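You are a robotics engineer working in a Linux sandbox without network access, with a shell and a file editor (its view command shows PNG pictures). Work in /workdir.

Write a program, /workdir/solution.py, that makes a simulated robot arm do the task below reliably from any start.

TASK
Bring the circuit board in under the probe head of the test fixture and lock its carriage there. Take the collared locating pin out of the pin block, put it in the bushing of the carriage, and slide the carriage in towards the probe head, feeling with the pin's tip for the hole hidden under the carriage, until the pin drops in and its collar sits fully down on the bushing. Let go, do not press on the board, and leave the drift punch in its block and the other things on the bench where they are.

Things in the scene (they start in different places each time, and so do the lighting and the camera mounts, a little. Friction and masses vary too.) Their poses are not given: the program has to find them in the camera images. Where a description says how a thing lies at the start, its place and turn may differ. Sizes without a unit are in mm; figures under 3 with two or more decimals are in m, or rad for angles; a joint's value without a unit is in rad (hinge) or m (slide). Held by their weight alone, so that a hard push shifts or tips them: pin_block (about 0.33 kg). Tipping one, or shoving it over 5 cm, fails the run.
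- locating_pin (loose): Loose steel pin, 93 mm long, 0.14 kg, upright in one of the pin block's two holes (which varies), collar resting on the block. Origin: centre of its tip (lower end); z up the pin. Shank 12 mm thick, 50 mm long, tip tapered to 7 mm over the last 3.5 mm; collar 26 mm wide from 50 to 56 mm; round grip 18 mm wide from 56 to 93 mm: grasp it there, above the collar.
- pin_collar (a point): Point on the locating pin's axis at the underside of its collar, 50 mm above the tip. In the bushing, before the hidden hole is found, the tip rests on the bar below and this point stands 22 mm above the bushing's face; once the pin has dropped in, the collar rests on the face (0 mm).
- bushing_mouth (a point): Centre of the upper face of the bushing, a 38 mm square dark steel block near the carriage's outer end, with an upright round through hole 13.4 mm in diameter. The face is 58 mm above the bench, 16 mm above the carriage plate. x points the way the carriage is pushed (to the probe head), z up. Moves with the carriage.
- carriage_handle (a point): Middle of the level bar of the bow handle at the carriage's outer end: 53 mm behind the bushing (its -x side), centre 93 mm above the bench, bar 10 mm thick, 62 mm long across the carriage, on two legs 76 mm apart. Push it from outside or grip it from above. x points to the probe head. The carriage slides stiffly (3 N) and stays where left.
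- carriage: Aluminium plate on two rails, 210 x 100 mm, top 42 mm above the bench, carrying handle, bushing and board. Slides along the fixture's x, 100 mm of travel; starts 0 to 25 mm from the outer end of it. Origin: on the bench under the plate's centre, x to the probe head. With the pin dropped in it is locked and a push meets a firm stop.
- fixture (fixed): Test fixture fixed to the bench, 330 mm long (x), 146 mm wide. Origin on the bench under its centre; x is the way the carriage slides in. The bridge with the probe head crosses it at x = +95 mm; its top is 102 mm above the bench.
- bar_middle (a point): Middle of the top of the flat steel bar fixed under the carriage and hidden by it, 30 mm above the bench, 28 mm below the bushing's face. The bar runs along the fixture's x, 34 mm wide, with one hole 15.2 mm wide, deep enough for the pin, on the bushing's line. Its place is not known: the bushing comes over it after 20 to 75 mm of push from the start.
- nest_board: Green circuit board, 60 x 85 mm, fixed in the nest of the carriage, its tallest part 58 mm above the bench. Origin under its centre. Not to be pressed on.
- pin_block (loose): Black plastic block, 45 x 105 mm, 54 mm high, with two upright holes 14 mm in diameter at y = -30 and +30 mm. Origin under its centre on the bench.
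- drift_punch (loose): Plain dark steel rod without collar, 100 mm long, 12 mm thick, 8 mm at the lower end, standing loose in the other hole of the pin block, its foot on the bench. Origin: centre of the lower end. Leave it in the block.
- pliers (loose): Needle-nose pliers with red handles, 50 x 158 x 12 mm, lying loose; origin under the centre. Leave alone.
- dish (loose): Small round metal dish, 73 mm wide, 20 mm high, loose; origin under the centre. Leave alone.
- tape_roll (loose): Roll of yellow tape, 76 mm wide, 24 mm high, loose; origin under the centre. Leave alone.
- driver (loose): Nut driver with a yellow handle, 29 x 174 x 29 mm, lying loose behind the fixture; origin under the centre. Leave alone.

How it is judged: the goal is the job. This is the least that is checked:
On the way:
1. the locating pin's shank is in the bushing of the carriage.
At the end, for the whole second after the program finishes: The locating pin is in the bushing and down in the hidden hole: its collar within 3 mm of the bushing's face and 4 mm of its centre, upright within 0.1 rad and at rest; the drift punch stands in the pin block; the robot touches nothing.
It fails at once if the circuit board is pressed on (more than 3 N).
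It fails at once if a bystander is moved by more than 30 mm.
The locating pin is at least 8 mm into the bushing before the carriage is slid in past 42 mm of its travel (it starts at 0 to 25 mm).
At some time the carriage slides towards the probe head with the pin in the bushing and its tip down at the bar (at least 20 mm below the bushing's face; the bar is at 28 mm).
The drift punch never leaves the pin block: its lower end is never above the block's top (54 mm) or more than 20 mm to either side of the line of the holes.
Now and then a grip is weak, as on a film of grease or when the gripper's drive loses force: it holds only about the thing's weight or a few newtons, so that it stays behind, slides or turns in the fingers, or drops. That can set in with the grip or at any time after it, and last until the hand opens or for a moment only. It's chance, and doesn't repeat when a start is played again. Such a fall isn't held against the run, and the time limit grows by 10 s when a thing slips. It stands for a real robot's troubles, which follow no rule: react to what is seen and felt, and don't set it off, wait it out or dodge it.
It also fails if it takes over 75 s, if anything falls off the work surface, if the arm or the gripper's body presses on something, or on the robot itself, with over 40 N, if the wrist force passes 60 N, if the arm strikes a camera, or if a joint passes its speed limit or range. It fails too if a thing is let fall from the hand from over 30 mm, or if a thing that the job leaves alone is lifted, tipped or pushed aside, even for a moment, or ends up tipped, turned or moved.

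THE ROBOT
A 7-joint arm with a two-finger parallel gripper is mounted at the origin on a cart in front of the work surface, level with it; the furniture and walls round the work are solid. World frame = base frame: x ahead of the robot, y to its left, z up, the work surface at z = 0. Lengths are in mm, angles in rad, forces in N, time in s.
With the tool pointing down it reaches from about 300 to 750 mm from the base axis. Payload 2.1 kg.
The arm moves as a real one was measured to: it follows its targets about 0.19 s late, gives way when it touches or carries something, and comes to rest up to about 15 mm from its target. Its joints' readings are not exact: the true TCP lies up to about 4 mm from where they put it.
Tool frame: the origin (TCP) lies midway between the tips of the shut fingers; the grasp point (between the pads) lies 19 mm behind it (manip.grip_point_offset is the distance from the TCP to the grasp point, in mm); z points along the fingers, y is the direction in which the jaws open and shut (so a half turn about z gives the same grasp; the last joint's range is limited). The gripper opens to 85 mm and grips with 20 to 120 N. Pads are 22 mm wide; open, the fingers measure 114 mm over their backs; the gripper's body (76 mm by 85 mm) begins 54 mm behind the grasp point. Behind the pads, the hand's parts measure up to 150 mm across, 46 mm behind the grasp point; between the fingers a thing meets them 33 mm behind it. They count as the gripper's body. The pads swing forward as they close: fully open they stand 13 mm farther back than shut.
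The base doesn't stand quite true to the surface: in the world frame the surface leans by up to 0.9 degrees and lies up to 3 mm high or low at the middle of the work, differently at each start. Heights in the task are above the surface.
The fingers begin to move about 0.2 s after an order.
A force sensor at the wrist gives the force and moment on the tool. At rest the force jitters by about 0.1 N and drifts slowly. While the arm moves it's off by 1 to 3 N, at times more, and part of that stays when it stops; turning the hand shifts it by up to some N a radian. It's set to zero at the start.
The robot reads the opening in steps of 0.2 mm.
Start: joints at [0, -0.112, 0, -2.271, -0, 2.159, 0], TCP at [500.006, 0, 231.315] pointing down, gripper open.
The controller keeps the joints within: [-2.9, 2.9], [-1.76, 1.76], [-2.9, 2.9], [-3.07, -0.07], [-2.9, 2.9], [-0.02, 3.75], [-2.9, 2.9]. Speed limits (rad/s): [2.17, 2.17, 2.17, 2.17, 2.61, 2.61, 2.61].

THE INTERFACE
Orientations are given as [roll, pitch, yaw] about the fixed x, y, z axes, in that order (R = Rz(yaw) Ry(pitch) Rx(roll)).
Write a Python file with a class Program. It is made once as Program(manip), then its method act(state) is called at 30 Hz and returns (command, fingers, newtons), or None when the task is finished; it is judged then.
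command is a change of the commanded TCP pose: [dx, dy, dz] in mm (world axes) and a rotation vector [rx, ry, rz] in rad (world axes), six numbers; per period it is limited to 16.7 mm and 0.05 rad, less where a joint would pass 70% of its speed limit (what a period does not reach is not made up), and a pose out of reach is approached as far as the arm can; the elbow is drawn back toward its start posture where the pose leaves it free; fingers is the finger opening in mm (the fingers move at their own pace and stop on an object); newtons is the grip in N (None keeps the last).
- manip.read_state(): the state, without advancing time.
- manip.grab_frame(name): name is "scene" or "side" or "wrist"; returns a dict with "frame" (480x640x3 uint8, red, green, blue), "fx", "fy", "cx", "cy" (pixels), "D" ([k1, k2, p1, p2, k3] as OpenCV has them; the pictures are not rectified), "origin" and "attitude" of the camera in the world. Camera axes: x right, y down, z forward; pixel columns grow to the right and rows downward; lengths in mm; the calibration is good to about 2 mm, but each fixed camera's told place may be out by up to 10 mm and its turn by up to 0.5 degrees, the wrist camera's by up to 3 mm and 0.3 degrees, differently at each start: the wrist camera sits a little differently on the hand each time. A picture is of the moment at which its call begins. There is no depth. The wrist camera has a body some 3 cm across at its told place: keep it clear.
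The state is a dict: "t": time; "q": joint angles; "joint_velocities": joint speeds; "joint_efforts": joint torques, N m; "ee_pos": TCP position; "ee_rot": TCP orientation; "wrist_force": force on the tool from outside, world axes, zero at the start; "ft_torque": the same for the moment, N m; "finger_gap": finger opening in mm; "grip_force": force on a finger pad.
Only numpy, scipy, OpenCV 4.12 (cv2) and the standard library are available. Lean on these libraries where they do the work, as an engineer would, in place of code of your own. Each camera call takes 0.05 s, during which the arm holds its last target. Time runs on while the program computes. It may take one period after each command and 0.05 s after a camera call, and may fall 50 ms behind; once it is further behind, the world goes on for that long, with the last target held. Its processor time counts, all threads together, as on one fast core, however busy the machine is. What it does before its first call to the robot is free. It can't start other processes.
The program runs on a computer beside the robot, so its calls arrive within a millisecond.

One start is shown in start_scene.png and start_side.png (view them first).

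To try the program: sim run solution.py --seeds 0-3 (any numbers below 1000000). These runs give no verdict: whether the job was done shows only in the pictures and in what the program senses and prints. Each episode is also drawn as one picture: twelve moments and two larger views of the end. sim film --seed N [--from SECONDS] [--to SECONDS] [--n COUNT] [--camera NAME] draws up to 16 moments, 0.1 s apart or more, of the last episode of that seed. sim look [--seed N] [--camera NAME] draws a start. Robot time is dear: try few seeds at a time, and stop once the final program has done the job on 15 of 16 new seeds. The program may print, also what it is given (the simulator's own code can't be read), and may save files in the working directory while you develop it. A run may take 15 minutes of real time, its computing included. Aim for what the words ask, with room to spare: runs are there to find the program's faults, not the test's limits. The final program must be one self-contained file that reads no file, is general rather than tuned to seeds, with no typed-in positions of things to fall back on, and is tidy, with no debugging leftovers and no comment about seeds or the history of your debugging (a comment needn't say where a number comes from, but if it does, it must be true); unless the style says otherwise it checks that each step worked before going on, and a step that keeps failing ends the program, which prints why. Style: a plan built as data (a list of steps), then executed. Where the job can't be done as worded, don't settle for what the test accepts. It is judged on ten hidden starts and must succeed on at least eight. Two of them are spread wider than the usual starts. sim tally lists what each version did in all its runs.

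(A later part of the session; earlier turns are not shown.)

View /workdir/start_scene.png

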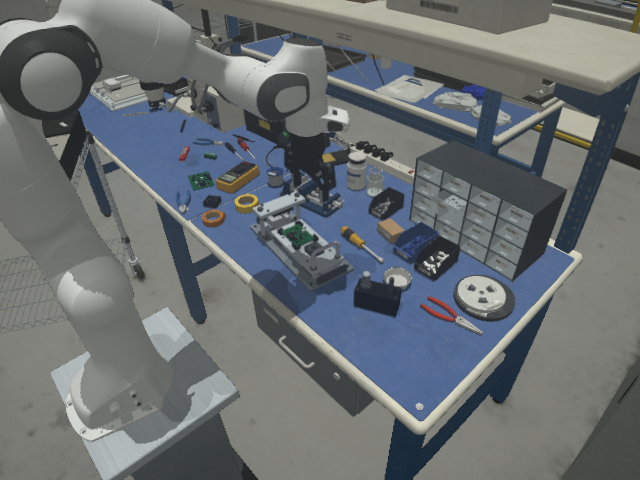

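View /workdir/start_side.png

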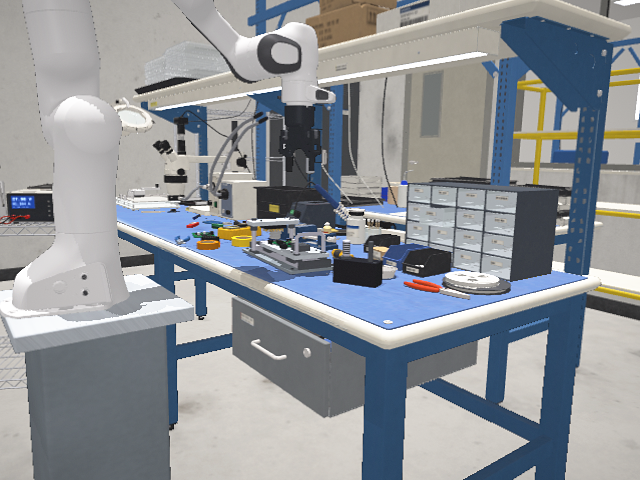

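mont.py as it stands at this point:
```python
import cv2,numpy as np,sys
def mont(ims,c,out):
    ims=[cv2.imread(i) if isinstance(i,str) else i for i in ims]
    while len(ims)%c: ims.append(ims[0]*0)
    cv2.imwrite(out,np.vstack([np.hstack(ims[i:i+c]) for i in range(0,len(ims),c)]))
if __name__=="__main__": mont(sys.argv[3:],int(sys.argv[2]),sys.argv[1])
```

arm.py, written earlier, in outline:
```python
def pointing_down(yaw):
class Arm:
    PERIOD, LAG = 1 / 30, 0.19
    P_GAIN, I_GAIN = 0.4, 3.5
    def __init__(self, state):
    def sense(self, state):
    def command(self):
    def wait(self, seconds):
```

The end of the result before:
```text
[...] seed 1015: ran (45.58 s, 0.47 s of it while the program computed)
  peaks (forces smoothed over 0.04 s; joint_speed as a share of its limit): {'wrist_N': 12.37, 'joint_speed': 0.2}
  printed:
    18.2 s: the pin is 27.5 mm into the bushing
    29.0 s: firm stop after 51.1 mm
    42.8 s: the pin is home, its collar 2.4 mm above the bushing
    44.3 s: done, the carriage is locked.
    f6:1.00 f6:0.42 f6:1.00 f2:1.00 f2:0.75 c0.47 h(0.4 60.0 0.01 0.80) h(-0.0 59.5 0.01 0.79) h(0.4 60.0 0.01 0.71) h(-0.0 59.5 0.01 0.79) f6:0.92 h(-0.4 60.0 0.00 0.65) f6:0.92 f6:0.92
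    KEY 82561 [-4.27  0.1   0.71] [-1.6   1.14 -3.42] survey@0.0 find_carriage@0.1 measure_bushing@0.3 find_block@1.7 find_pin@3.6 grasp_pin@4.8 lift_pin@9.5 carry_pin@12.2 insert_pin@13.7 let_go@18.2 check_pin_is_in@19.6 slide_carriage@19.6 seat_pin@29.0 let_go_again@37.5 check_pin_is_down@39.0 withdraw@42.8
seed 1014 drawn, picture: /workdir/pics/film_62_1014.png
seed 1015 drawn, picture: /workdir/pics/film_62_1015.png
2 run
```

```bash
cd /workdir; sim run solution.py --seeds 2000-2007 | grep -v -e drawn -e printed
```

```text
seed 2000: ran (44.13 s, 0.56 s of it while the program computed)
  peaks (forces smoothed over 0.04 s; joint_speed as a share of its limit): {'wrist_N': 12.29, 'joint_speed': 0.26}
    17.8 s: the pin is 27.0 mm into the bushing
    27.8 s: firm stop after 39.7 mm
    41.4 s: the pin is home, its collar 2.5 mm above the bushing
    42.8 s: done, the carriage is locked.
seed 2001: ran (47.5 s, 0.6 s of it while the program computed)
  peaks (forces smoothed over 0.04 s; joint_speed as a share of its limit): {'wrist_N': 13.17, 'joint_speed': 0.21}
    20.2 s: the pin is 26.8 mm into the bushing
    30.9 s: firm stop after 47.6 mm
    44.7 s: the pin is home, its collar 2.3 mm above the bushing
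    46.2 s: done, the carriage is locked.
seed 2002: ran (46.83 s, 0.7 s of it while the program computed)
  peaks (forces smoothed over 0.04 s; joint_speed as a share of its limit): {'wrist_N': 12.29, 'joint_speed': 0.22}
    20.4 s: the pin is 27.9 mm into the bushing
    30.3 s: firm stop after 35.1 mm
    44.1 s: the pin is home, its collar 2.0 mm above the bushing
    45.5 s: done, the carriage is locked.
seed 2003: ran (45.37 s, 0.5 s of it while the program computed)
  peaks (forces smoothed over 0.04 s; joint_speed as a share of its limit): {'wrist_N': 12.85, 'joint_speed': 0.19}
    19.2 s: the pin is 27.3 mm into the bushing
    29.0 s: firm stop after 27.5 mm
    42.6 s: the pin is home, its collar 2.4 mm above the bushing
    44.1 s: done, the carriage is locked.
seed 2004: ran (46.11 s, 0.51 s of it while the program computed)
  peaks (forces smoothed over 0.04 s; joint_speed as a share of its limit): {'wrist_N': 12.32, 'joint_speed': 0.3}
    19.5 s: the pin is 26.7 mm into the bushing
    29.6 s: firm stop after 35.4 mm
    43.3 s: the pin is home, its collar 2.1 mm above the bushing
    44.8 s: done, the carriage is locked.
seed 2005: ran (46.88 s, 0.58 s of it while the program computed)
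  peaks (forces smoothed over 0.04 s; joint_speed as a share of its limit): {'wrist_N': 12.28, 'joint_speed': 0.25}
    18.8 s: the pin is 26.8 mm into the bushing
    30.3 s: firm stop after 64.5 mm
    44.1 s: the pin is home, its collar 2.0 mm above the bushing
    45.6 s: done, the carriage is locked.
seed 2006: ran (49.28 s, 0.57 s of it while the program computed)
  peaks (forces smoothed over 0.04 s; joint_speed as a share of its limit): {'wrist_N': 12.45, 'joint_speed': 0.27}
    20.6 s: the pin is 27.9 mm into the bushing
    32.1 s: firm stop after 69.3 mm
    46.5 s: the pin is home, its collar 2.2 mm above the bushing
    48.0 s: done, the carriage is locked.
seed 2007: ran (45.06 s, 0.56 s of it while the program computed)
  peaks (forces smoothed over 0.04 s; joint_speed as a share of its limit): {'wrist_N': 12.59, 'joint_speed': 0.17}
    17.2 s: the pin is 27.8 mm into the bushing
    28.5 s: firm stop after 58.4 mm
    42.3 s: the pin is home, its collar 2.0 mm above the bushing
    43.8 s: done, the carriage is locked.
8 run
```

```bash
cd /workdir; sim run solution.py --seeds 2008-2015 | grep -v -e drawn -e printed; python3 - <<'E'
import glob
from mont import *
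mont([cv2.resize(cv2.imread(glob.glob(f'pics/film_*_{s}.png')[-1])[675:],None,fx=.55,fy=.55,interpolation=cv2.INTER_AREA) for s in range(2000,2016)],3,'a.png')
E
sim tally | tail -1; sed -n '/^Step = /,$p' solution.py
```

View /workdir/a.png

```text
seed 2008: ran (46.84 s, 0.41 s of it while the program computed)
  peaks (forces smoothed over 0.04 s; joint_speed as a share of its limit): {'wrist_N': 12.84, 'joint_speed': 0.2}
    18.4 s: the pin is 27.5 mm into the bushing
    29.8 s: firm stop after 64.4 mm
    44.1 s: the pin is home, its collar 1.9 mm above the bushing
    45.5 s: done, the carriage is locked.
seed 2009: ran (46.36 s, 0.53 s of it while the program computed)
  peaks (forces smoothed over 0.04 s; joint_speed as a share of its limit): {'wrist_N': 12.36, 'joint_speed': 0.22}
    19.3 s: the pin is 26.7 mm into the bushing
    29.9 s: firm stop after 44.4 mm
    43.6 s: the pin is home, its collar 1.9 mm above the bushing
    45.1 s: done, the carriage is locked.
seed 2010: ran (47.7 s, 0.63 s of it while the program computed)
  peaks (forces smoothed over 0.04 s; joint_speed as a share of its limit): {'wrist_N': 12.11, 'joint_speed': 0.2}
    19.9 s: the pin is 26.7 mm into the bushing
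    30.4 s: firm stop after 41.2 mm
    44.9 s: the pin is home, its collar 2.1 mm above the bushing
    46.4 s: done, the carriage is locked.
seed 2011: ran (45.21 s, 0.57 s of it while the program computed)
  peaks (forces smoothed over 0.04 s; joint_speed as a share of its limit): {'wrist_N': 12.62, 'joint_speed': 0.18}
    18.1 s: the pin is 27.6 mm into the bushing
    28.7 s: firm stop after 42.5 mm
    42.4 s: the pin is home, its collar 2.3 mm above the bushing
    43.9 s: done, the carriage is locked.
seed 2012: ran (46.12 s, 0.72 s of it while the program computed)
  peaks (forces smoothed over 0.04 s; joint_speed as a share of its limit): {'wrist_N': 12.58, 'joint_speed': 0.29}
    18.7 s: the pin is 27.0 mm into the bushing
    29.6 s: firm stop after 51.0 mm
    43.4 s: the pin is home, its collar 2.0 mm above the bushing
    44.8 s: done, the carriage is locked.
seed 2013: ran (45.66 s, 0.53 s of it while the program computed)
  peaks (forces smoothed over 0.04 s; joint_speed as a share of its limit): {'wrist_N': 12.69, 'joint_speed': 0.21}
    18.5 s: the pin is 26.3 mm into the bushing
    29.1 s: firm stop after 43.2 mm
    42.9 s: the pin is home, its collar 2.2 mm above the bushing
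    44.4 s: done, the carriage is locked.
seed 2014: ran (47.18 s, 0.45 s of it while the program computed)
  peaks (forces smoothed over 0.04 s; joint_speed as a share of its limit): {'wrist_N': 12.56, 'joint_speed': 0.19}
    18.7 s: the pin is 26.9 mm into the bushing
    30.1 s: firm stop after 57.3 mm
    44.4 s: the pin is home, its collar 2.0 mm above the bushing
    45.9 s: done, the carriage is locked.
seed 2015: ran (45.47 s, 0.43 s of it while the program computed)
  peaks (forces smoothed over 0.04 s; joint_speed as a share of its limit): {'wrist_N': 12.6, 'joint_speed': 0.33}
    18.1 s: the pin is 26.8 mm into the bushing
    28.9 s: firm stop after 48.0 mm
    42.7 s: the pin is home, its collar 2.0 mm above the bushing
    44.2 s: done, the carriage is locked.
8 run
version 16, solution.py as it stands: 16 runs, on seeds 2000-2015; peak wrist force 13 N, highest fall 8 mm, largest shift of a thing to be left alone 0 mm
Step = namedtuple("Step", "name action on_failure on_pin_lost tries")


class Program:
    def __init__(self, manip):
        self.manip = manip
        self.arm = Arm(manip.read_state())
        self.home = self.arm.pos
        self.mount = np.zeros(6)  # correction to the wrist camera's told pose
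        self.mount_estimates = []
        self.scene = None
        self.boxes = []  # what may be the pin block in the scene picture, likeliest first
        self.bushing = None  # pose of the bushing's mouth
        self.block = None  # pose of the pin block's top
        self.hole = None  # mouth of the block's hole that the pin stands in
        self.tip, self.tilt = None, None  # how the pin sits in the hand
        self.pin_on_bar = False
        self.overrun = 0.0  # how far the carriage is still to be eased back
        plan = [
            Step("survey", self.survey, "survey", None, 3),
            Step("find carriage", self.find_carriage, "survey", None, 3),
            Step("measure bushing", self.measure_bushing, "find carriage", None, 3),
            Step("find block", self.find_block, "survey", None, 2),
            Step("find pin", self.find_pin, "find pin", None, 3),
            Step("grasp pin", self.grasp_pin, "find pin", None, 3),
            Step("lift pin", self.lift_pin, "find pin", "find pin", 5),
            Step("carry pin", self.carry_pin, "carry pin", "check pin is in", 3),
            Step("insert pin", self.insert_pin, "insert pin", "check pin is in", 4),
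            Step("let go", self.let_go, "let go", None, 2),
            Step("check pin is in", self.check_pin_in, "check pin is in", "find pin", 2),
            Step("slide carriage", self.slide_carriage, "slide carriage", None, 3),
            Step("seat pin", self.seat_pin, "slide carriage", None, 3),
            Step("let go again", self.let_go, "let go again", None, 2),
            Step("check pin is down", self.check_pin_down, "seat pin", "slide carriage", 2),
            Step("withdraw", self.withdraw, "withdraw", None, 2),
        ]
        self.running = self.execute(plan)

    def act(self, state):
        self.arm.sense(state)
        finished = next(self.running, True)
        return None if finished else self.arm.command()

    def execute(self, plan):
        names = [step.name for step in plan]
        failures = Counter()
        index = 0
        while index < len(plan):
            step = plan[index]
            self.arm.stiffen()
            try:
                yield from step.action()
                index += 1
            except StepFailed as failure:
                failures[step.name] += 1
                print(f"{self.arm.time:.1f} s: '{step.name}' failed: {failure}")
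                if failures[step.name] >= step.tries:
                    print(f"Giving up: '{step.name}' keeps failing.")
                    return
                if self.arm.time > LAST_RETRY:
                    print("Giving up: there is no time for another try.")
                    return
                index = names.index(step.on_pin_lost if isinstance(failure, PinLost) else step.on_failure)
        print(f"{self.arm.time:.1f} s: done, the carriage is locked.")

    # Helpers of the steps.

    def wrist_view(self, calibrate=False):
        arm = self.arm
        arm.sense(self.manip.read_state())
        view = View(self.manip.grab_frame("wrist"))
        estimate = calibrate_mount(view, arm.pos, arm.attitude) if calibrate and arm.gap > 84.5 else None
        if estimate is not None:  # clutter behind the pads can spoil a single estimate
            self.mount_estimates.append(estimate)
            self.mount = np.median(self.mount_estimates, 0)
        return view.shifted(self.mount)

    def rise(self, z):
        if self.arm.goal[2] < z - 3:
            yield from self.arm.move(np.r_[self.arm.goal[:2], z], speed=110)

    def lower(self, pos, speed):
        """Go down through what should be free space."""
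        self.arm.tare()
        for _ in self.arm.move(pos, speed=speed):
            if self.arm.force[2] > 6:
                raise StepFailed("the fingers met something on the way down")
            yield

    def look_down(self, place, z, aside, yaw):
        """Take a wrist picture with the open hand above place, moved aside away from its camera."""
        arm = self.arm
        if arm.opening < CLEAR_OPENING and arm.gap > 5:
            yield from arm.fingers(CLEAR_OPENING)
        yield from self.rise(min(z, LOOK_Z))
        arm.opening = 85.0
        attitude = jaws_along(yaw)
        spot = (place + attitude.apply([aside, 0, 0]))[:2]
        spot *= min(1, max(REACH, np.linalg.norm(place[:2])) / np.linalg.norm(spot))
        yield from arm.move(np.r_[spot, z], attitude)
        yield from arm.wait(0.4)
        return self.wrist_view(calibrate=True)

    def look_at_block(self, rough):
        """Measure the block near a rough pose; False if it is not there."""
        for aside in (55, 0):
            view = yield from self.look_down(rough.pos, CARRY_Z - 25, aside, self.bushing.yaw)
            for guess in find_blocks(view, rough.pos, 130, 2.0)[:2] + [rough]:
                pose, share = fit_marks(view, BLOCK_MARKS, guess, 20)
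                if share > 0.7 and abs(pose.pos[2] - BLOCK_SIZE[2]) < 15:
                    self.block = pose
                    return True
        return False

    def holds_pin(self):
        return HELD_GAP[0] < self.arm.gap < HELD_GAP[1]

    def grip_is_weak(self):
        return self.arm.pad_force < 0.85 * self.arm.grip

    def with_pin(self, motion, until=lambda: False):
        """Run a motion that needs the pin in the hand; True if until cut it short."""
        for _ in motion:
            if not self.holds_pin():
                raise PinLost("the pin slipped out of the fingers")
            if until():
                return True
            yield
        return False

    def measure_held_pin(self, tip_shows=True):
        """Update how the pin sits in the hand if the picture shows it well, and return the picture."""
        view = self.wrist_view()
        tip, tilt, match = pin_in_hand(view, self.arm.pos, self.arm.attitude, tip_shows)
        if match > 0.55:  # the pads were lined up with the pin, so discount what may be the fit's own scatter
            self.tip = tip - [np.clip(tip[0], -1, 1), 0, 0]
            self.tilt = tilt - np.clip(tilt, -0.02, 0.02)
        return view

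    def tip_over_bushing(self, height):
        """TCP position and attitude that stand the held pin upright with its tip above the bushing."""
        attitude = jaws_along(self.bushing.yaw) * Rotation.from_euler("y", -self.tilt)
        return self.bushing.pos + height * UP - attitude.apply(self.tip), attitude

    def set_pin_back(self):
        arm = self.arm
        yield from arm.feel(-UP, arm.goal[2] - self.hole[2] - (HANG - SHANK_LENGTH), 35, 4)
        raise StepFailed("the grip on the pin gave way, so it was set back")

    def touch_pin(self):
        """The collar's height above the bushing, by a light press of the shut fingers on the pin's top."""
        arm = self.arm
        flush = self.bushing.pos + (PIN_LENGTH - SHANK_LENGTH) * UP
        arm.opening = 0.0
        yield from arm.move(np.r_[flush[:2], arm.goal[2]], jaws_along(self.bushing.yaw))
        yield from arm.fingers(0.0)
        arm.tare()
        arm.give_across(UP)
        touched = yield from arm.feel(-UP, arm.goal[2] - flush[2] + 6, 20, 7)
        height = arm.pos[2] - flush[2]
        yield from self.rise(self.bushing.pos[2] + LOOK_Z - FACE_Z)
        if not touched or height < -4:
            raise PinLost("the pin is not in the bushing")
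        return height

    # The steps.

    def survey(self):
        if self.scene is not None:  # a repeat: look again with the arm in another place
            yield from self.look_down(self.home + [0, 70, 0], self.home[2], 0, np.pi / 2)
        self.scene = View(self.manip.grab_frame("scene"))
        self.wrist_view(calibrate=True)
        boxes = find_blocks(self.scene, self.home, 560, 4.0)[:5]
        self.boxes = sorted(boxes, key=lambda box: not over_bench(self.scene, box.pos))
        if not self.boxes:
            raise StepFailed("the scene camera shows nothing like the pin block")

    def find_carriage(self):
        for place in [None] + find_boards(self.scene, self.home, 400)[:2]:
            if place is None:
                view = self.wrist_view()
            else:
                view = yield from self.look_down(place.pos, CARRY_Z, 20, place.yaw)
            for board in find_boards(view, self.arm.pos, 300):
                found = carriage_by_board(view, board)
                if found:
                    self.bushing = found
                    return
        raise StepFailed("no carriage with a green board is in sight")

    def measure_bushing(self):
        """Measure the bushing from about where the hand will work, so that the arm's errors cancel."""
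        for aside in (12, 45):
            z = self.bushing.pos[2] + LOOK_Z - FACE_Z
            view = yield from self.look_down(self.bushing.pos, z, aside, self.bushing.yaw)
            pose, share = fit_marks(view, CARRIAGE_MARKS, self.bushing, 14)
            if share > 0.45:
                self.bushing = pose
                return
        raise StepFailed("the bushing is not where it was expected")

    def find_block(self):
        for rough in self.boxes:
            if (yield from self.look_at_block(rough)):
                return
        raise StepFailed("the pin block is not in sight")

    def find_pin(self):
        if self.hole is not None and not (yield from self.look_at_block(self.block)):
            raise StepFailed("the pin block is no longer in sight")
        view = self.wrist_view()
        sides = np.array([[0, -HOLE_Y, 0], [0, HOLE_Y, 0]])
        holes = self.block.pos + turn(self.block.yaw).apply(sides)
        for which in np.argsort([-top_brightness(view, hole) for hole in holes]):
            close = yield from self.look_down(holes[which], holes[which, 2] + 62, 8, self.bushing.yaw)
            pose, share = fit_marks(close, BLOCK_MARKS, self.block, 6)
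            if share > 0.7:
                self.block = pose
            self.hole = self.block.pos + turn(self.block.yaw).apply(sides[which])
            if groove_contrast(close, self.hole) > 0.22:
                return
        raise StepFailed("the pin is not in the block")

    def grasp_pin(self):
        arm = self.arm
        if not self.mount_estimates:
            raise StepFailed("the wrist camera has not shown the finger pads clearly enough to be calibrated")
        arm.opening = CLEAR_OPENING
        yield from arm.move(self.hole + 56 * UP, speed=40)
        yield from arm.wait(0.2)
        yield from self.lower(self.hole + (HANG - SHANK_LENGTH) * UP, 45)
        yield from arm.settle(1.0)
        arm.tare()
        arm.give_across(UP)
        yield from arm.fingers(HELD_GAP[0] - 0.7)  # wider than the punch, so that only the pin is pinched
        if not self.holds_pin():
            raise StepFailed(f"the fingers stopped at {arm.gap:.1f} mm, not on the pin's grip")
        yield from arm.fingers(0.0)
        self.tip, self.tilt = np.array([0, 0, HANG]), 0.0

    def lift_pin(self):
        arm = self.arm
        arm.give_across(UP)
        if (yield from self.with_pin(arm.move(arm.goal + 44 * UP, speed=35), self.grip_is_weak)):
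            yield from self.set_pin_back()
        self.measure_held_pin()
        if self.tip[2] > HANG + 8:
            yield from self.set_pin_back()
        yield from self.with_pin(self.rise(CARRY_Z))

    def carry_pin(self):
        self.measure_held_pin()
        pos, attitude = self.tip_over_bushing(CARRY_Z - HANG - FACE_Z)
        if pos[2] > self.arm.goal[2] + 12:  # the pin has slid down
            yield from self.with_pin(self.rise(pos[2]))
        yield from self.with_pin(self.arm.move(pos, attitude, speed=230))

    def insert_pin(self):
        arm = self.arm
        hover = 12.0
        self.measure_held_pin()
        arm.tare()
        yield from self.with_pin(arm.move(*self.tip_over_bushing(hover), speed=70), lambda: arm.force[2] > 6)
        pose, share = fit_marks(self.measure_held_pin(), CARRIAGE_MARKS, self.bushing, 8)
        if share > 0.55:
            self.bushing = pose
        yield from self.with_pin(arm.move(*self.tip_over_bushing(hover), speed=50))
        yield from self.with_pin(arm.settle(2.0, 1.0))
        arm.tare()
        arm.give_across(UP)
        for force in (5, 10):
            lowest = self.bushing.pos[2] - BAR_DEPTH + HANG - 5
            yield from self.with_pin(arm.feel(-UP, arm.goal[2] - lowest, 18, force))
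            self.measure_held_pin(tip_shows=False)
            depth = self.bushing.pos[2] - (arm.pos + arm.attitude.apply(self.tip))[2]
            if depth > BAR_DEPTH - 5:
                print(f"{arm.time:.1f} s: the pin is {depth:.1f} mm into the bushing")
                self.pin_on_bar = True
                return
        raise StepFailed(f"the pin stopped {depth:.1f} mm into the bushing")

    def let_go(self):
        arm = self.arm
        arm.give_across(UP)
        yield from arm.fingers(CLEAR_OPENING)
        if arm.gap < CLEAR_OPENING - 6:
            raise StepFailed("the fingers did not open")
        yield from self.rise(self.bushing.pos[2] + LOOK_Z - FACE_Z)

    def check_pin_in(self):
        """If the pin left the fingers before its tip was felt on the bar, make sure that it fell into place."""
        if not self.pin_on_bar:
            yield from self.measure_bushing()
            height = yield from self.touch_pin()
            if height > SHANK_LENGTH - BAR_DEPTH + 4:
                raise StepFailed(f"the pin is stuck with its collar {height:.1f} mm above the bushing")

    def slide_carriage(self):
        """Push the handle from outside with the shut fingers until the carriage meets a firm stop."""
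        arm = self.arm
        yield from self.measure_bushing()
        ahead = heading(self.bushing.yaw)
        contact = self.bushing.pos - (HANDLE_BEHIND + FINGER_BACK) * ahead + (HANDLE_Z - FACE_Z - 16) * UP
        start = contact - 12 * ahead
        arm.opening = 0.0
        yield from arm.move(np.r_[start[:2], arm.goal[2]], speed=110)
        yield from self.lower(start, 70)
        yield from arm.settle(2.0)
        arm.tare()
        arm.give_across(ahead)
        stopped = yield from arm.feel(ahead, 12 + TRAVEL + 5, 20, 12)
        pushed = max((arm.pos - contact) @ ahead, 0.0)
        self.bushing = Pose(self.bushing.pos + pushed * ahead, self.bushing.yaw)
        yield from arm.move(arm.goal - 8 * ahead, speed=40)
        yield from arm.wait(0.2)
        if not stopped:
            raise StepFailed("the carriage met no stop")
        self.overrun = OVERRUN
        print(f"{arm.time:.1f} s: firm stop after {pushed:.1f} mm")

    def seat_pin(self):
        """The stop leaves the pin leaning: stand it upright, ease it back over the hole and press it down."""
        arm = self.arm
        yield from self.measure_bushing()
        ahead = heading(self.bushing.yaw)
        arm.opening = CLEAR_OPENING
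        yield from arm.move(np.r_[self.bushing.pos[:2], arm.goal[2] - 8], speed=40)
        for collar in (0.0, SHANK_LENGTH - BAR_DEPTH):  # dropped in, or else caught at the hole's rim
            yield from self.lower(self.bushing.pos + 2 * ahead + (collar + 16) * UP, 55)
            yield from arm.settle(1.2)
            arm.tare()
            arm.give_across(UP)
            yield from arm.fingers(0.0)
            if self.holds_pin():
                break
            yield from arm.fingers(CLEAR_OPENING)
        else:
            raise StepFailed("the fingers did not find the pin's grip")
        arm.give_across(ahead)
        self.bushing = Pose(self.bushing.pos - self.overrun * ahead, self.bushing.yaw)
        self.overrun = 0.0
        yield from arm.move(np.r_[self.bushing.pos[:2], arm.goal[2]], speed=10)
        yield from arm.settle(0.7)
        arm.give_across(UP)
        yield from arm.feel(-UP, collar + 5, 15, 5)

    def check_pin_down(self):
        height = yield from self.touch_pin()
        if height > SEATED_GAP + 3:
            raise PinLost(f"the pin has not dropped in: its collar is {height:.1f} mm above the bushing")
        if height > SEATED_GAP:
            raise StepFailed(f"the collar is still {height:.1f} mm above the bushing")
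        print(f"{self.arm.time:.1f} s: the pin is home, its collar {height:.1f} mm above the bushing")

    def withdraw(self):
        yield from self.rise(CARRY_Z)
        yield from self.arm.settle(3.0)
```

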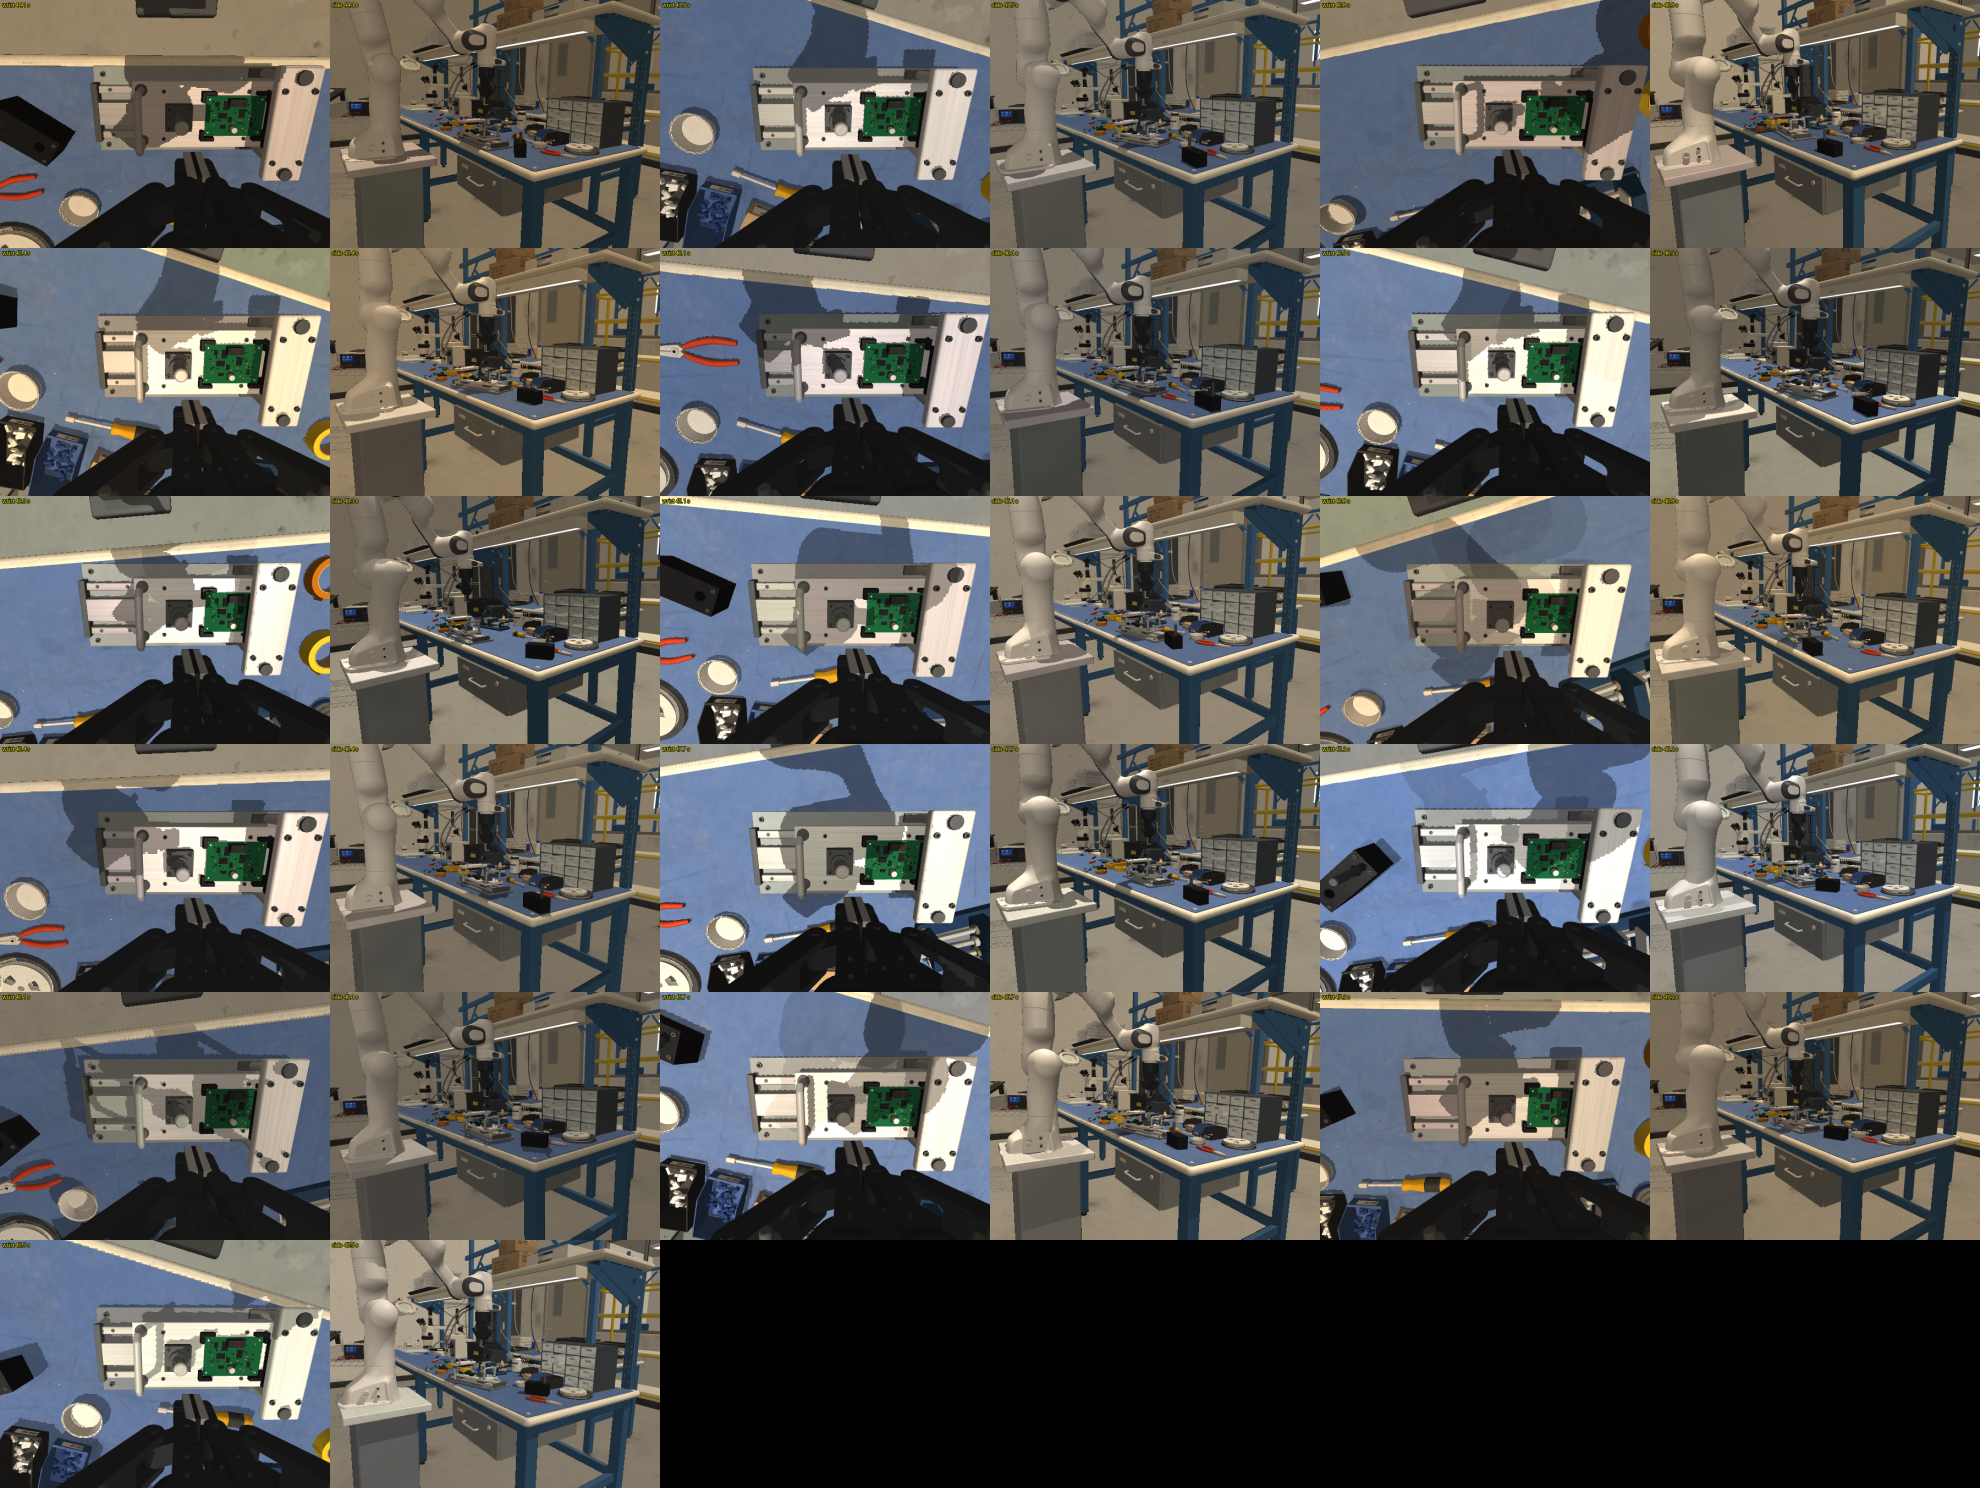

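```bash
cd /workdir; python3 - <<'E'
import pickle,glob,numpy as np
for f in ('81279','82561'):
    L,F,M,m=pickle.load(open(f'd/r{f}.pkl','rb'));t0=[t for t,n in M if n=='lift pin'][0]
    print([(round(l[0]['t']-t0,2),round(l[0]['finger_gap'],1),round(l[0]['grip_force'])) for l in L if -.85<l[0]['t']-t0<.2][::2])
for f in glob.glob('d/r*.pkl'):
    L=pickle.load(open(f,'rb'))[0];S=[l[0] for l in L];tg=None
    for a,b,c in zip(S,S[1:],S[5:]):
        if a['grip_force']<3<b['grip_force'] and b['finger_gap']>14:tg=b
        if a['grip_force']>50>b['grip_force'] and c['grip_force']>3 and tg:print(f,'weak after',round(b['t']-tg['t'],2),'s')
E
```

```text
[(-0.84, 39.9, 0), (-0.77, 39.9, 0), (-0.71, 31.6, 0), (-0.64, 21.8, 0), (-0.57, 16.2, 58), (-0.51, 16.2, 58), (-0.44, 16.2, 58), (-0.38, 16.2, 58), (-0.31, 16.2, 59), (-0.24, 16.2, 59), (-0.17, 16.2, 59), (-0.11, 16.2, 59), (-0.04, 16.2, 59), (0.03, 16.2, 59), (0.09, 16.2, 59), (0.16, 16.2, 59)]
[(-0.85, 39.9, 0), (-0.78, 39.9, 0), (-0.72, 31.6, 0), (-0.65, 21.8, 0), (-0.58, 16.2, 58), (-0.52, 16.2, 58), (-0.45, 16.2, 58), (-0.38, 16.2, 58), (-0.32, 16.2, 59), (-0.25, 16.2, 59), (-0.18, 16.2, 59), (-0.12, 16.2, 59), (-0.05, 16.2, 59), (0.02, 16.2, 59), (0.08, 16.2, 59), (0.15, 16.2, 59)]
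d/r79357.pkl weak after 0.27 s
d/r79608.pkl weak after 3.03 s
d/r83397.pkl weak after 0.33 s
d/r81534.pkl weak after 0.27 s
d/r81534.pkl weak after 0.43 s
d/r80324.pkl weak after 0.43 s
d/r82015.pkl weak after 0.23 s
d/r84666.pkl weak after 0.27 s
```

```bash
cd /workdir; python3 - <<'E'
s=open('solution.py').read()
a='''        yield from arm.fingers(0.0)
        self.tip, self.tilt'''
assert a in s
open('solution.py','w').write(s.replace(a,'''        arm.opening = 0.0
        self.tip, self.tilt'''))
E
sim run solution.py --seeds 3000-3007 | grep -v -e drawn -e printed
```

```text
seed 3000: ran (44.64 s, 0.57 s of it while the program computed)
  peaks (forces smoothed over 0.04 s; joint_speed as a share of its limit): {'wrist_N': 12.6, 'joint_speed': 0.21}
    17.7 s: the pin is 27.8 mm into the bushing
    28.2 s: firm stop after 45.8 mm
    41.8 s: the pin is home, its collar 2.4 mm above the bushing
    43.3 s: done, the carriage is locked.
seed 3001: ran (47.41 s, 0.51 s of it while the program computed)
  peaks (forces smoothed over 0.04 s; joint_speed as a share of its limit): {'wrist_N': 12.55, 'joint_speed': 0.22}
    19.3 s: the pin is 25.9 mm into the bushing
    30.8 s: firm stop after 66.2 mm
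    44.6 s: the pin is home, its collar 2.4 mm above the bushing
    46.1 s: done, the carriage is locked.
seed 3002: ran (44.89 s, 0.39 s of it while the program computed)
  peaks (forces smoothed over 0.04 s; joint_speed as a share of its limit): {'wrist_N': 12.31, 'joint_speed': 0.24}
    16.7 s: the pin is 27.9 mm into the bushing
    28.4 s: firm stop after 70.5 mm
    42.1 s: the pin is home, its collar 1.6 mm above the bushing
    43.6 s: done, the carriage is locked.
seed 3003: ran (55.33 s, 0.65 s of it while the program computed)
  peaks (forces smoothed over 0.04 s; joint_speed as a share of its limit): {'wrist_N': 12.37, 'joint_speed': 0.21}
    9.3 s: 'lift pin' failed: the grip on the pin gave way, so it was set back
    26.3 s: the pin is 26.9 mm into the bushing
    38.1 s: firm stop after 65.9 mm
    52.6 s: the pin is home, its collar 2.1 mm above the bushing
    54.0 s: done, the carriage is locked.
seed 3004: ran (45.95 s, 0.32 s of it while the program computed)
  peaks (forces smoothed over 0.04 s; joint_speed as a share of its limit): {'wrist_N': 12.37, 'joint_speed': 0.33}
    18.9 s: the pin is 27.8 mm into the bushing
    29.5 s: firm stop after 46.4 mm
    43.2 s: the pin is home, its collar 2.1 mm above the bushing
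    44.6 s: done, the carriage is locked.
seed 3005: ran (46.29 s, 0.59 s of it while the program computed)
  peaks (forces smoothed over 0.04 s; joint_speed as a share of its limit): {'wrist_N': 12.76, 'joint_speed': 0.26}
    18.6 s: the pin is 27.0 mm into the bushing
    29.9 s: firm stop after 52.0 mm
    43.5 s: the pin is home, its collar 2.2 mm above the bushing
    45.0 s: done, the carriage is locked.
seed 3006: ran (45.2 s, 0.67 s of it while the program computed)
  peaks (forces smoothed over 0.04 s; joint_speed as a share of its limit): {'wrist_N': 12.25, 'joint_speed': 0.23}
    17.4 s: the pin is 27.0 mm into the bushing
    28.8 s: firm stop after 57.9 mm
    42.4 s: the pin is home, its collar 2.0 mm above the bushing
    43.9 s: done, the carriage is locked.
seed 3007: ran (46.12 s, 0.48 s of it while the program computed)
  peaks (forces smoothed over 0.04 s; joint_speed as a share of its limit): {'wrist_N': 12.54, 'joint_speed': 0.21}
    18.6 s: the pin is 27.0 mm into the bushing
    30.0 s: firm stop after 60.4 mm
    43.3 s: the pin is home, its collar 2.2 mm above the bushing
    44.8 s: done, the carriage is locked.
8 run
```

```bash
cd /workdir; sim run solution.py --seeds 3008-3015 | grep -v -e drawn -e printed; python3 - <<'E'
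import glob
from mont import *
mont([cv2.convertScaleAbs(cv2.resize(cv2.imread(glob.glob(f'pics/film_*_{s}.png')[-1])[675:],None,fx=.55,fy=.55,interpolation=cv2.INTER_AREA),alpha=1.25) for s in range(3000,3016)],3,'a.png')
E
sim tally | tail -1
```

View /workdir/a.png

```text
seed 3008: ran (46.79 s, 0.56 s of it while the program computed)
  peaks (forces smoothed over 0.04 s; joint_speed as a share of its limit): {'wrist_N': 12.26, 'joint_speed': 0.19}
    18.3 s: the pin is 27.7 mm into the bushing
    30.1 s: firm stop after 68.9 mm
    44.0 s: the pin is home, its collar 2.1 mm above the bushing
    45.5 s: done, the carriage is locked.
seed 3009: ran (62.78 s, 0.71 s of it while the program computed)
  peaks (forces smoothed over 0.04 s; joint_speed as a share of its limit): {'wrist_N': 12.12, 'joint_speed': 0.36}
    9.6 s: 'lift pin' failed: the grip on the pin gave way, so it was set back
    17.8 s: 'lift pin' failed: the grip on the pin gave way, so it was set back
    34.5 s: the pin is 28.7 mm into the bushing
    46.3 s: firm stop after 66.7 mm
    60.0 s: the pin is home, its collar 2.3 mm above the bushing
    61.5 s: done, the carriage is locked.
seed 3010: ran (44.93 s, 0.59 s of it while the program computed)
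  peaks (forces smoothed over 0.04 s; joint_speed as a share of its limit): {'wrist_N': 12.51, 'joint_speed': 0.19}
    17.9 s: the pin is 27.2 mm into the bushing
    28.3 s: firm stop after 42.9 mm
    42.2 s: the pin is home, its collar 1.8 mm above the bushing
    43.6 s: done, the carriage is locked.
seed 3011: ran (44.41 s, 0.47 s of it while the program computed)
  peaks (forces smoothed over 0.04 s; joint_speed as a share of its limit): {'wrist_N': 12.35, 'joint_speed': 0.2}
    18.0 s: the pin is 27.5 mm into the bushing
    27.9 s: firm stop after 36.6 mm
    41.6 s: the pin is home, its collar 2.3 mm above the bushing
    43.1 s: done, the carriage is locked.
seed 3012: ran (46.39 s, 0.53 s of it while the program computed)
  peaks (forces smoothed over 0.04 s; joint_speed as a share of its limit): {'wrist_N': 12.33, 'joint_speed': 0.25}
    18.9 s: the pin is 27.6 mm into the bushing
    29.8 s: firm stop after 49.0 mm
    43.6 s: the pin is home, its collar 2.2 mm above the bushing
    45.1 s: done, the carriage is locked.
seed 3013: ran (46.07 s, 0.5 s of it while the program computed)
  peaks (forces smoothed over 0.04 s; joint_speed as a share of its limit): {'wrist_N': 12.2, 'joint_speed': 0.22}
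    19.2 s: the pin is 26.4 mm into the bushing
    29.5 s: firm stop after 38.8 mm
    43.3 s: the pin is home, its collar 1.9 mm above the bushing
    44.8 s: done, the carriage is locked.
seed 3014: ran (45.76 s, 0.56 s of it while the program computed)
  peaks (forces smoothed over 0.04 s; joint_speed as a share of its limit): {'wrist_N': 12.67, 'joint_speed': 0.23}
    17.6 s: the pin is 27.6 mm into the bushing
    29.4 s: firm stop after 67.9 mm
    43.0 s: the pin is home, its collar 2.0 mm above the bushing
    44.5 s: done, the carriage is locked.
seed 3015: ran (44.73 s, 0.53 s of it while the program computed)
  peaks (forces smoothed over 0.04 s; joint_speed as a share of its limit): {'wrist_N': 12.25, 'joint_speed': 0.21}
    17.1 s: the pin is 27.8 mm into the bushing
    28.2 s: firm stop after 58.0 mm
    42.0 s: the pin is home, its collar 2.7 mm above the bushing
    43.4 s: done, the carriage is locked.
8 run
version 17, solution.py as it stands: 16 runs, on seeds 3000-3015; peak wrist force 13 N, highest fall 8 mm, largest shift of a thing to be left alone 0 mm
```

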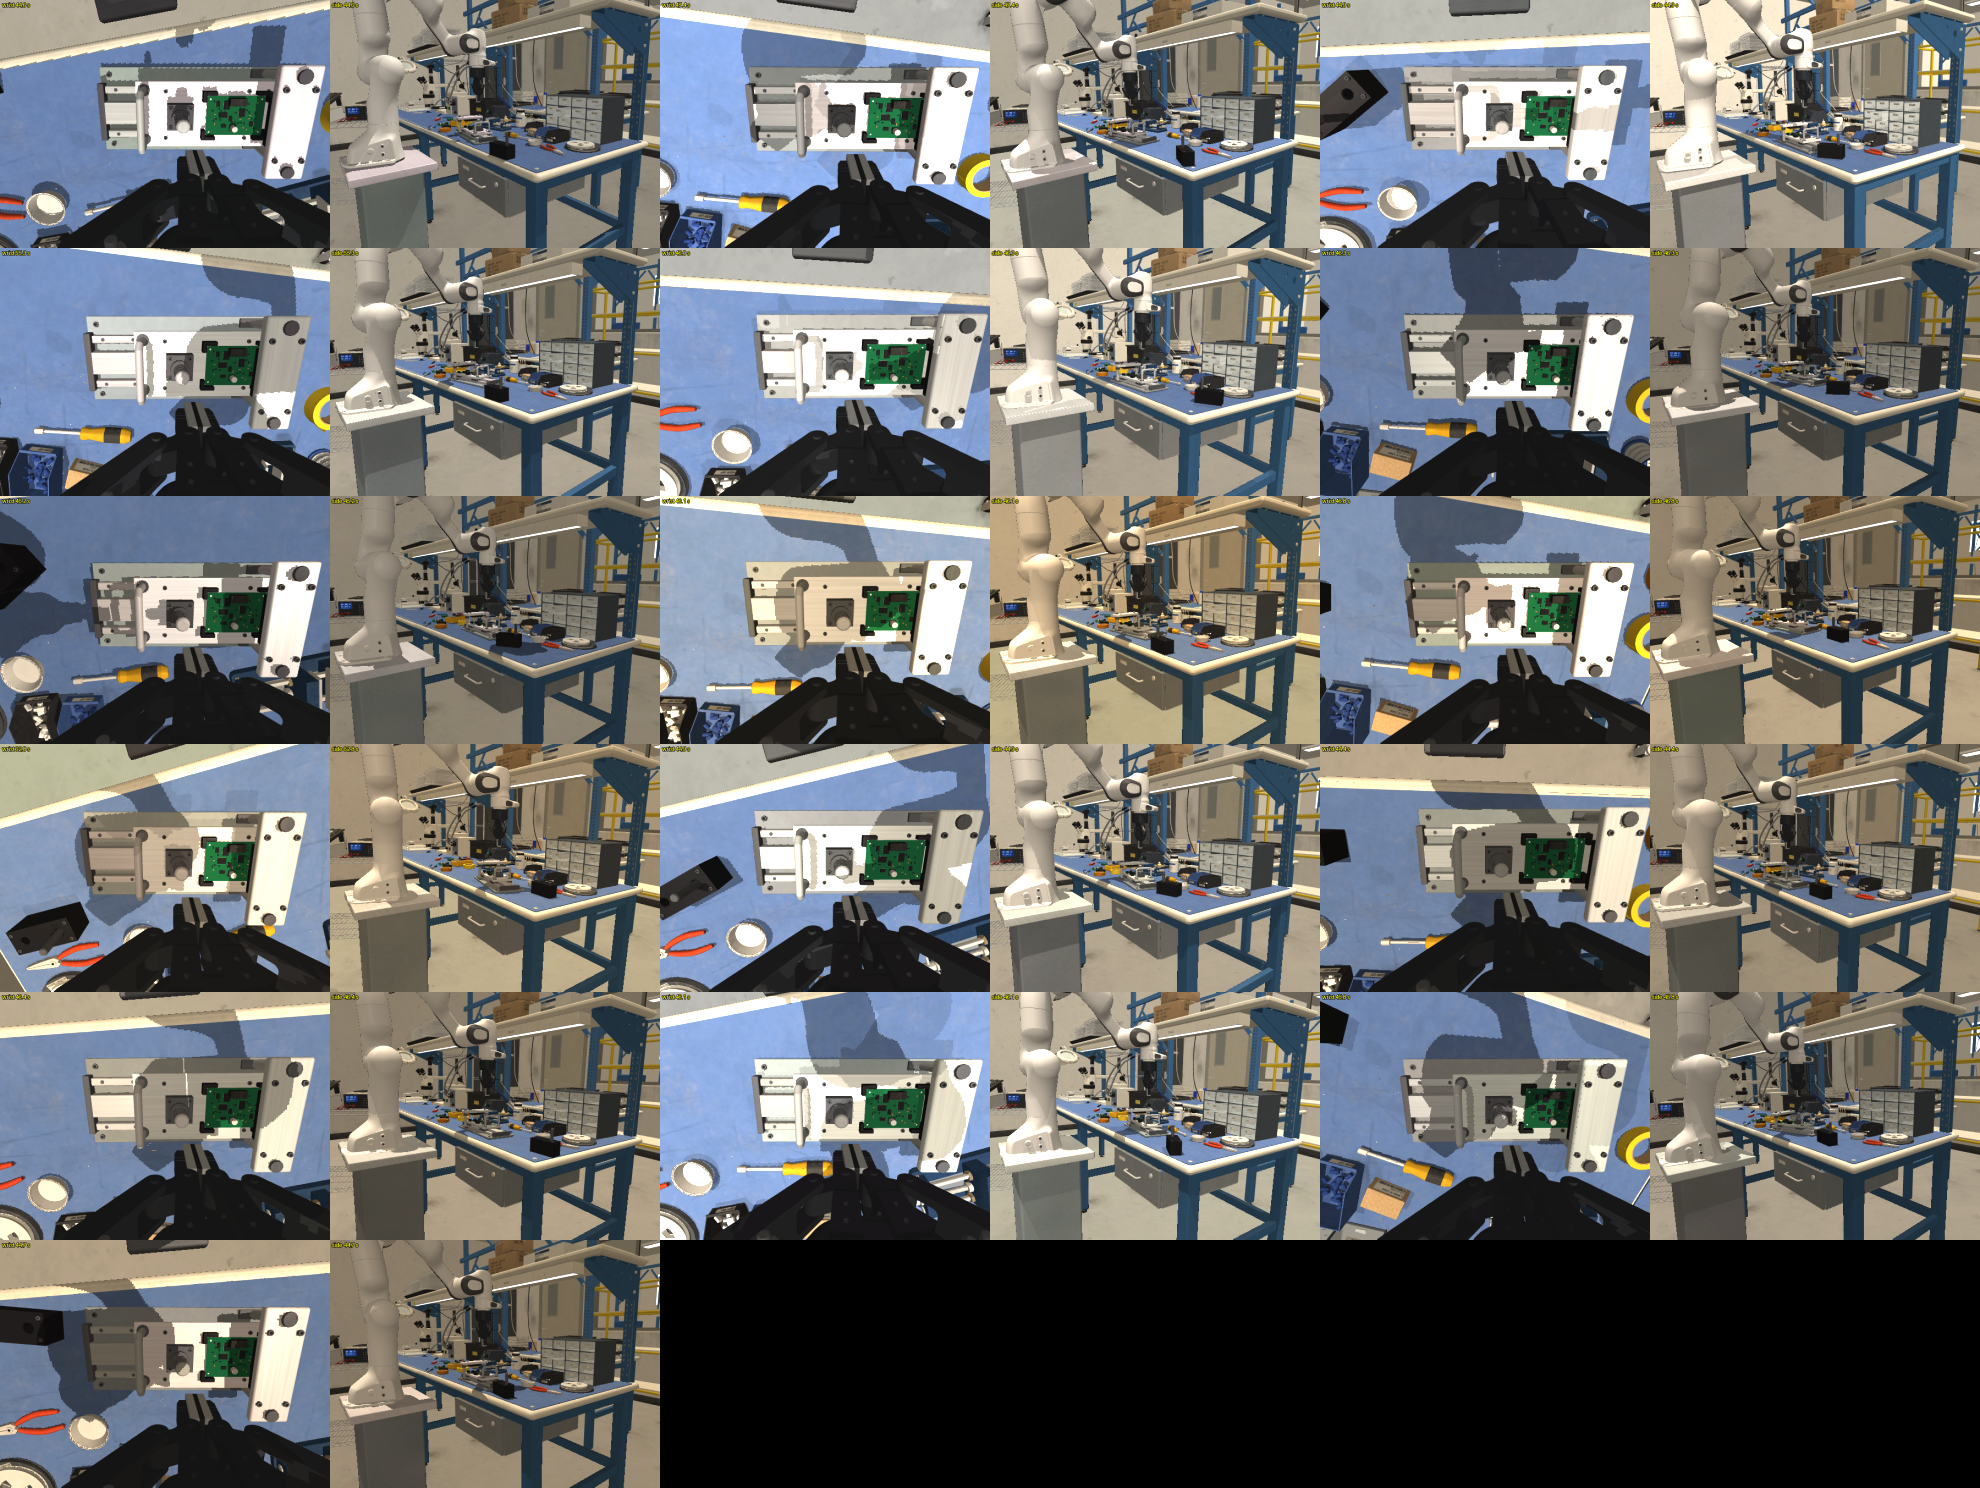

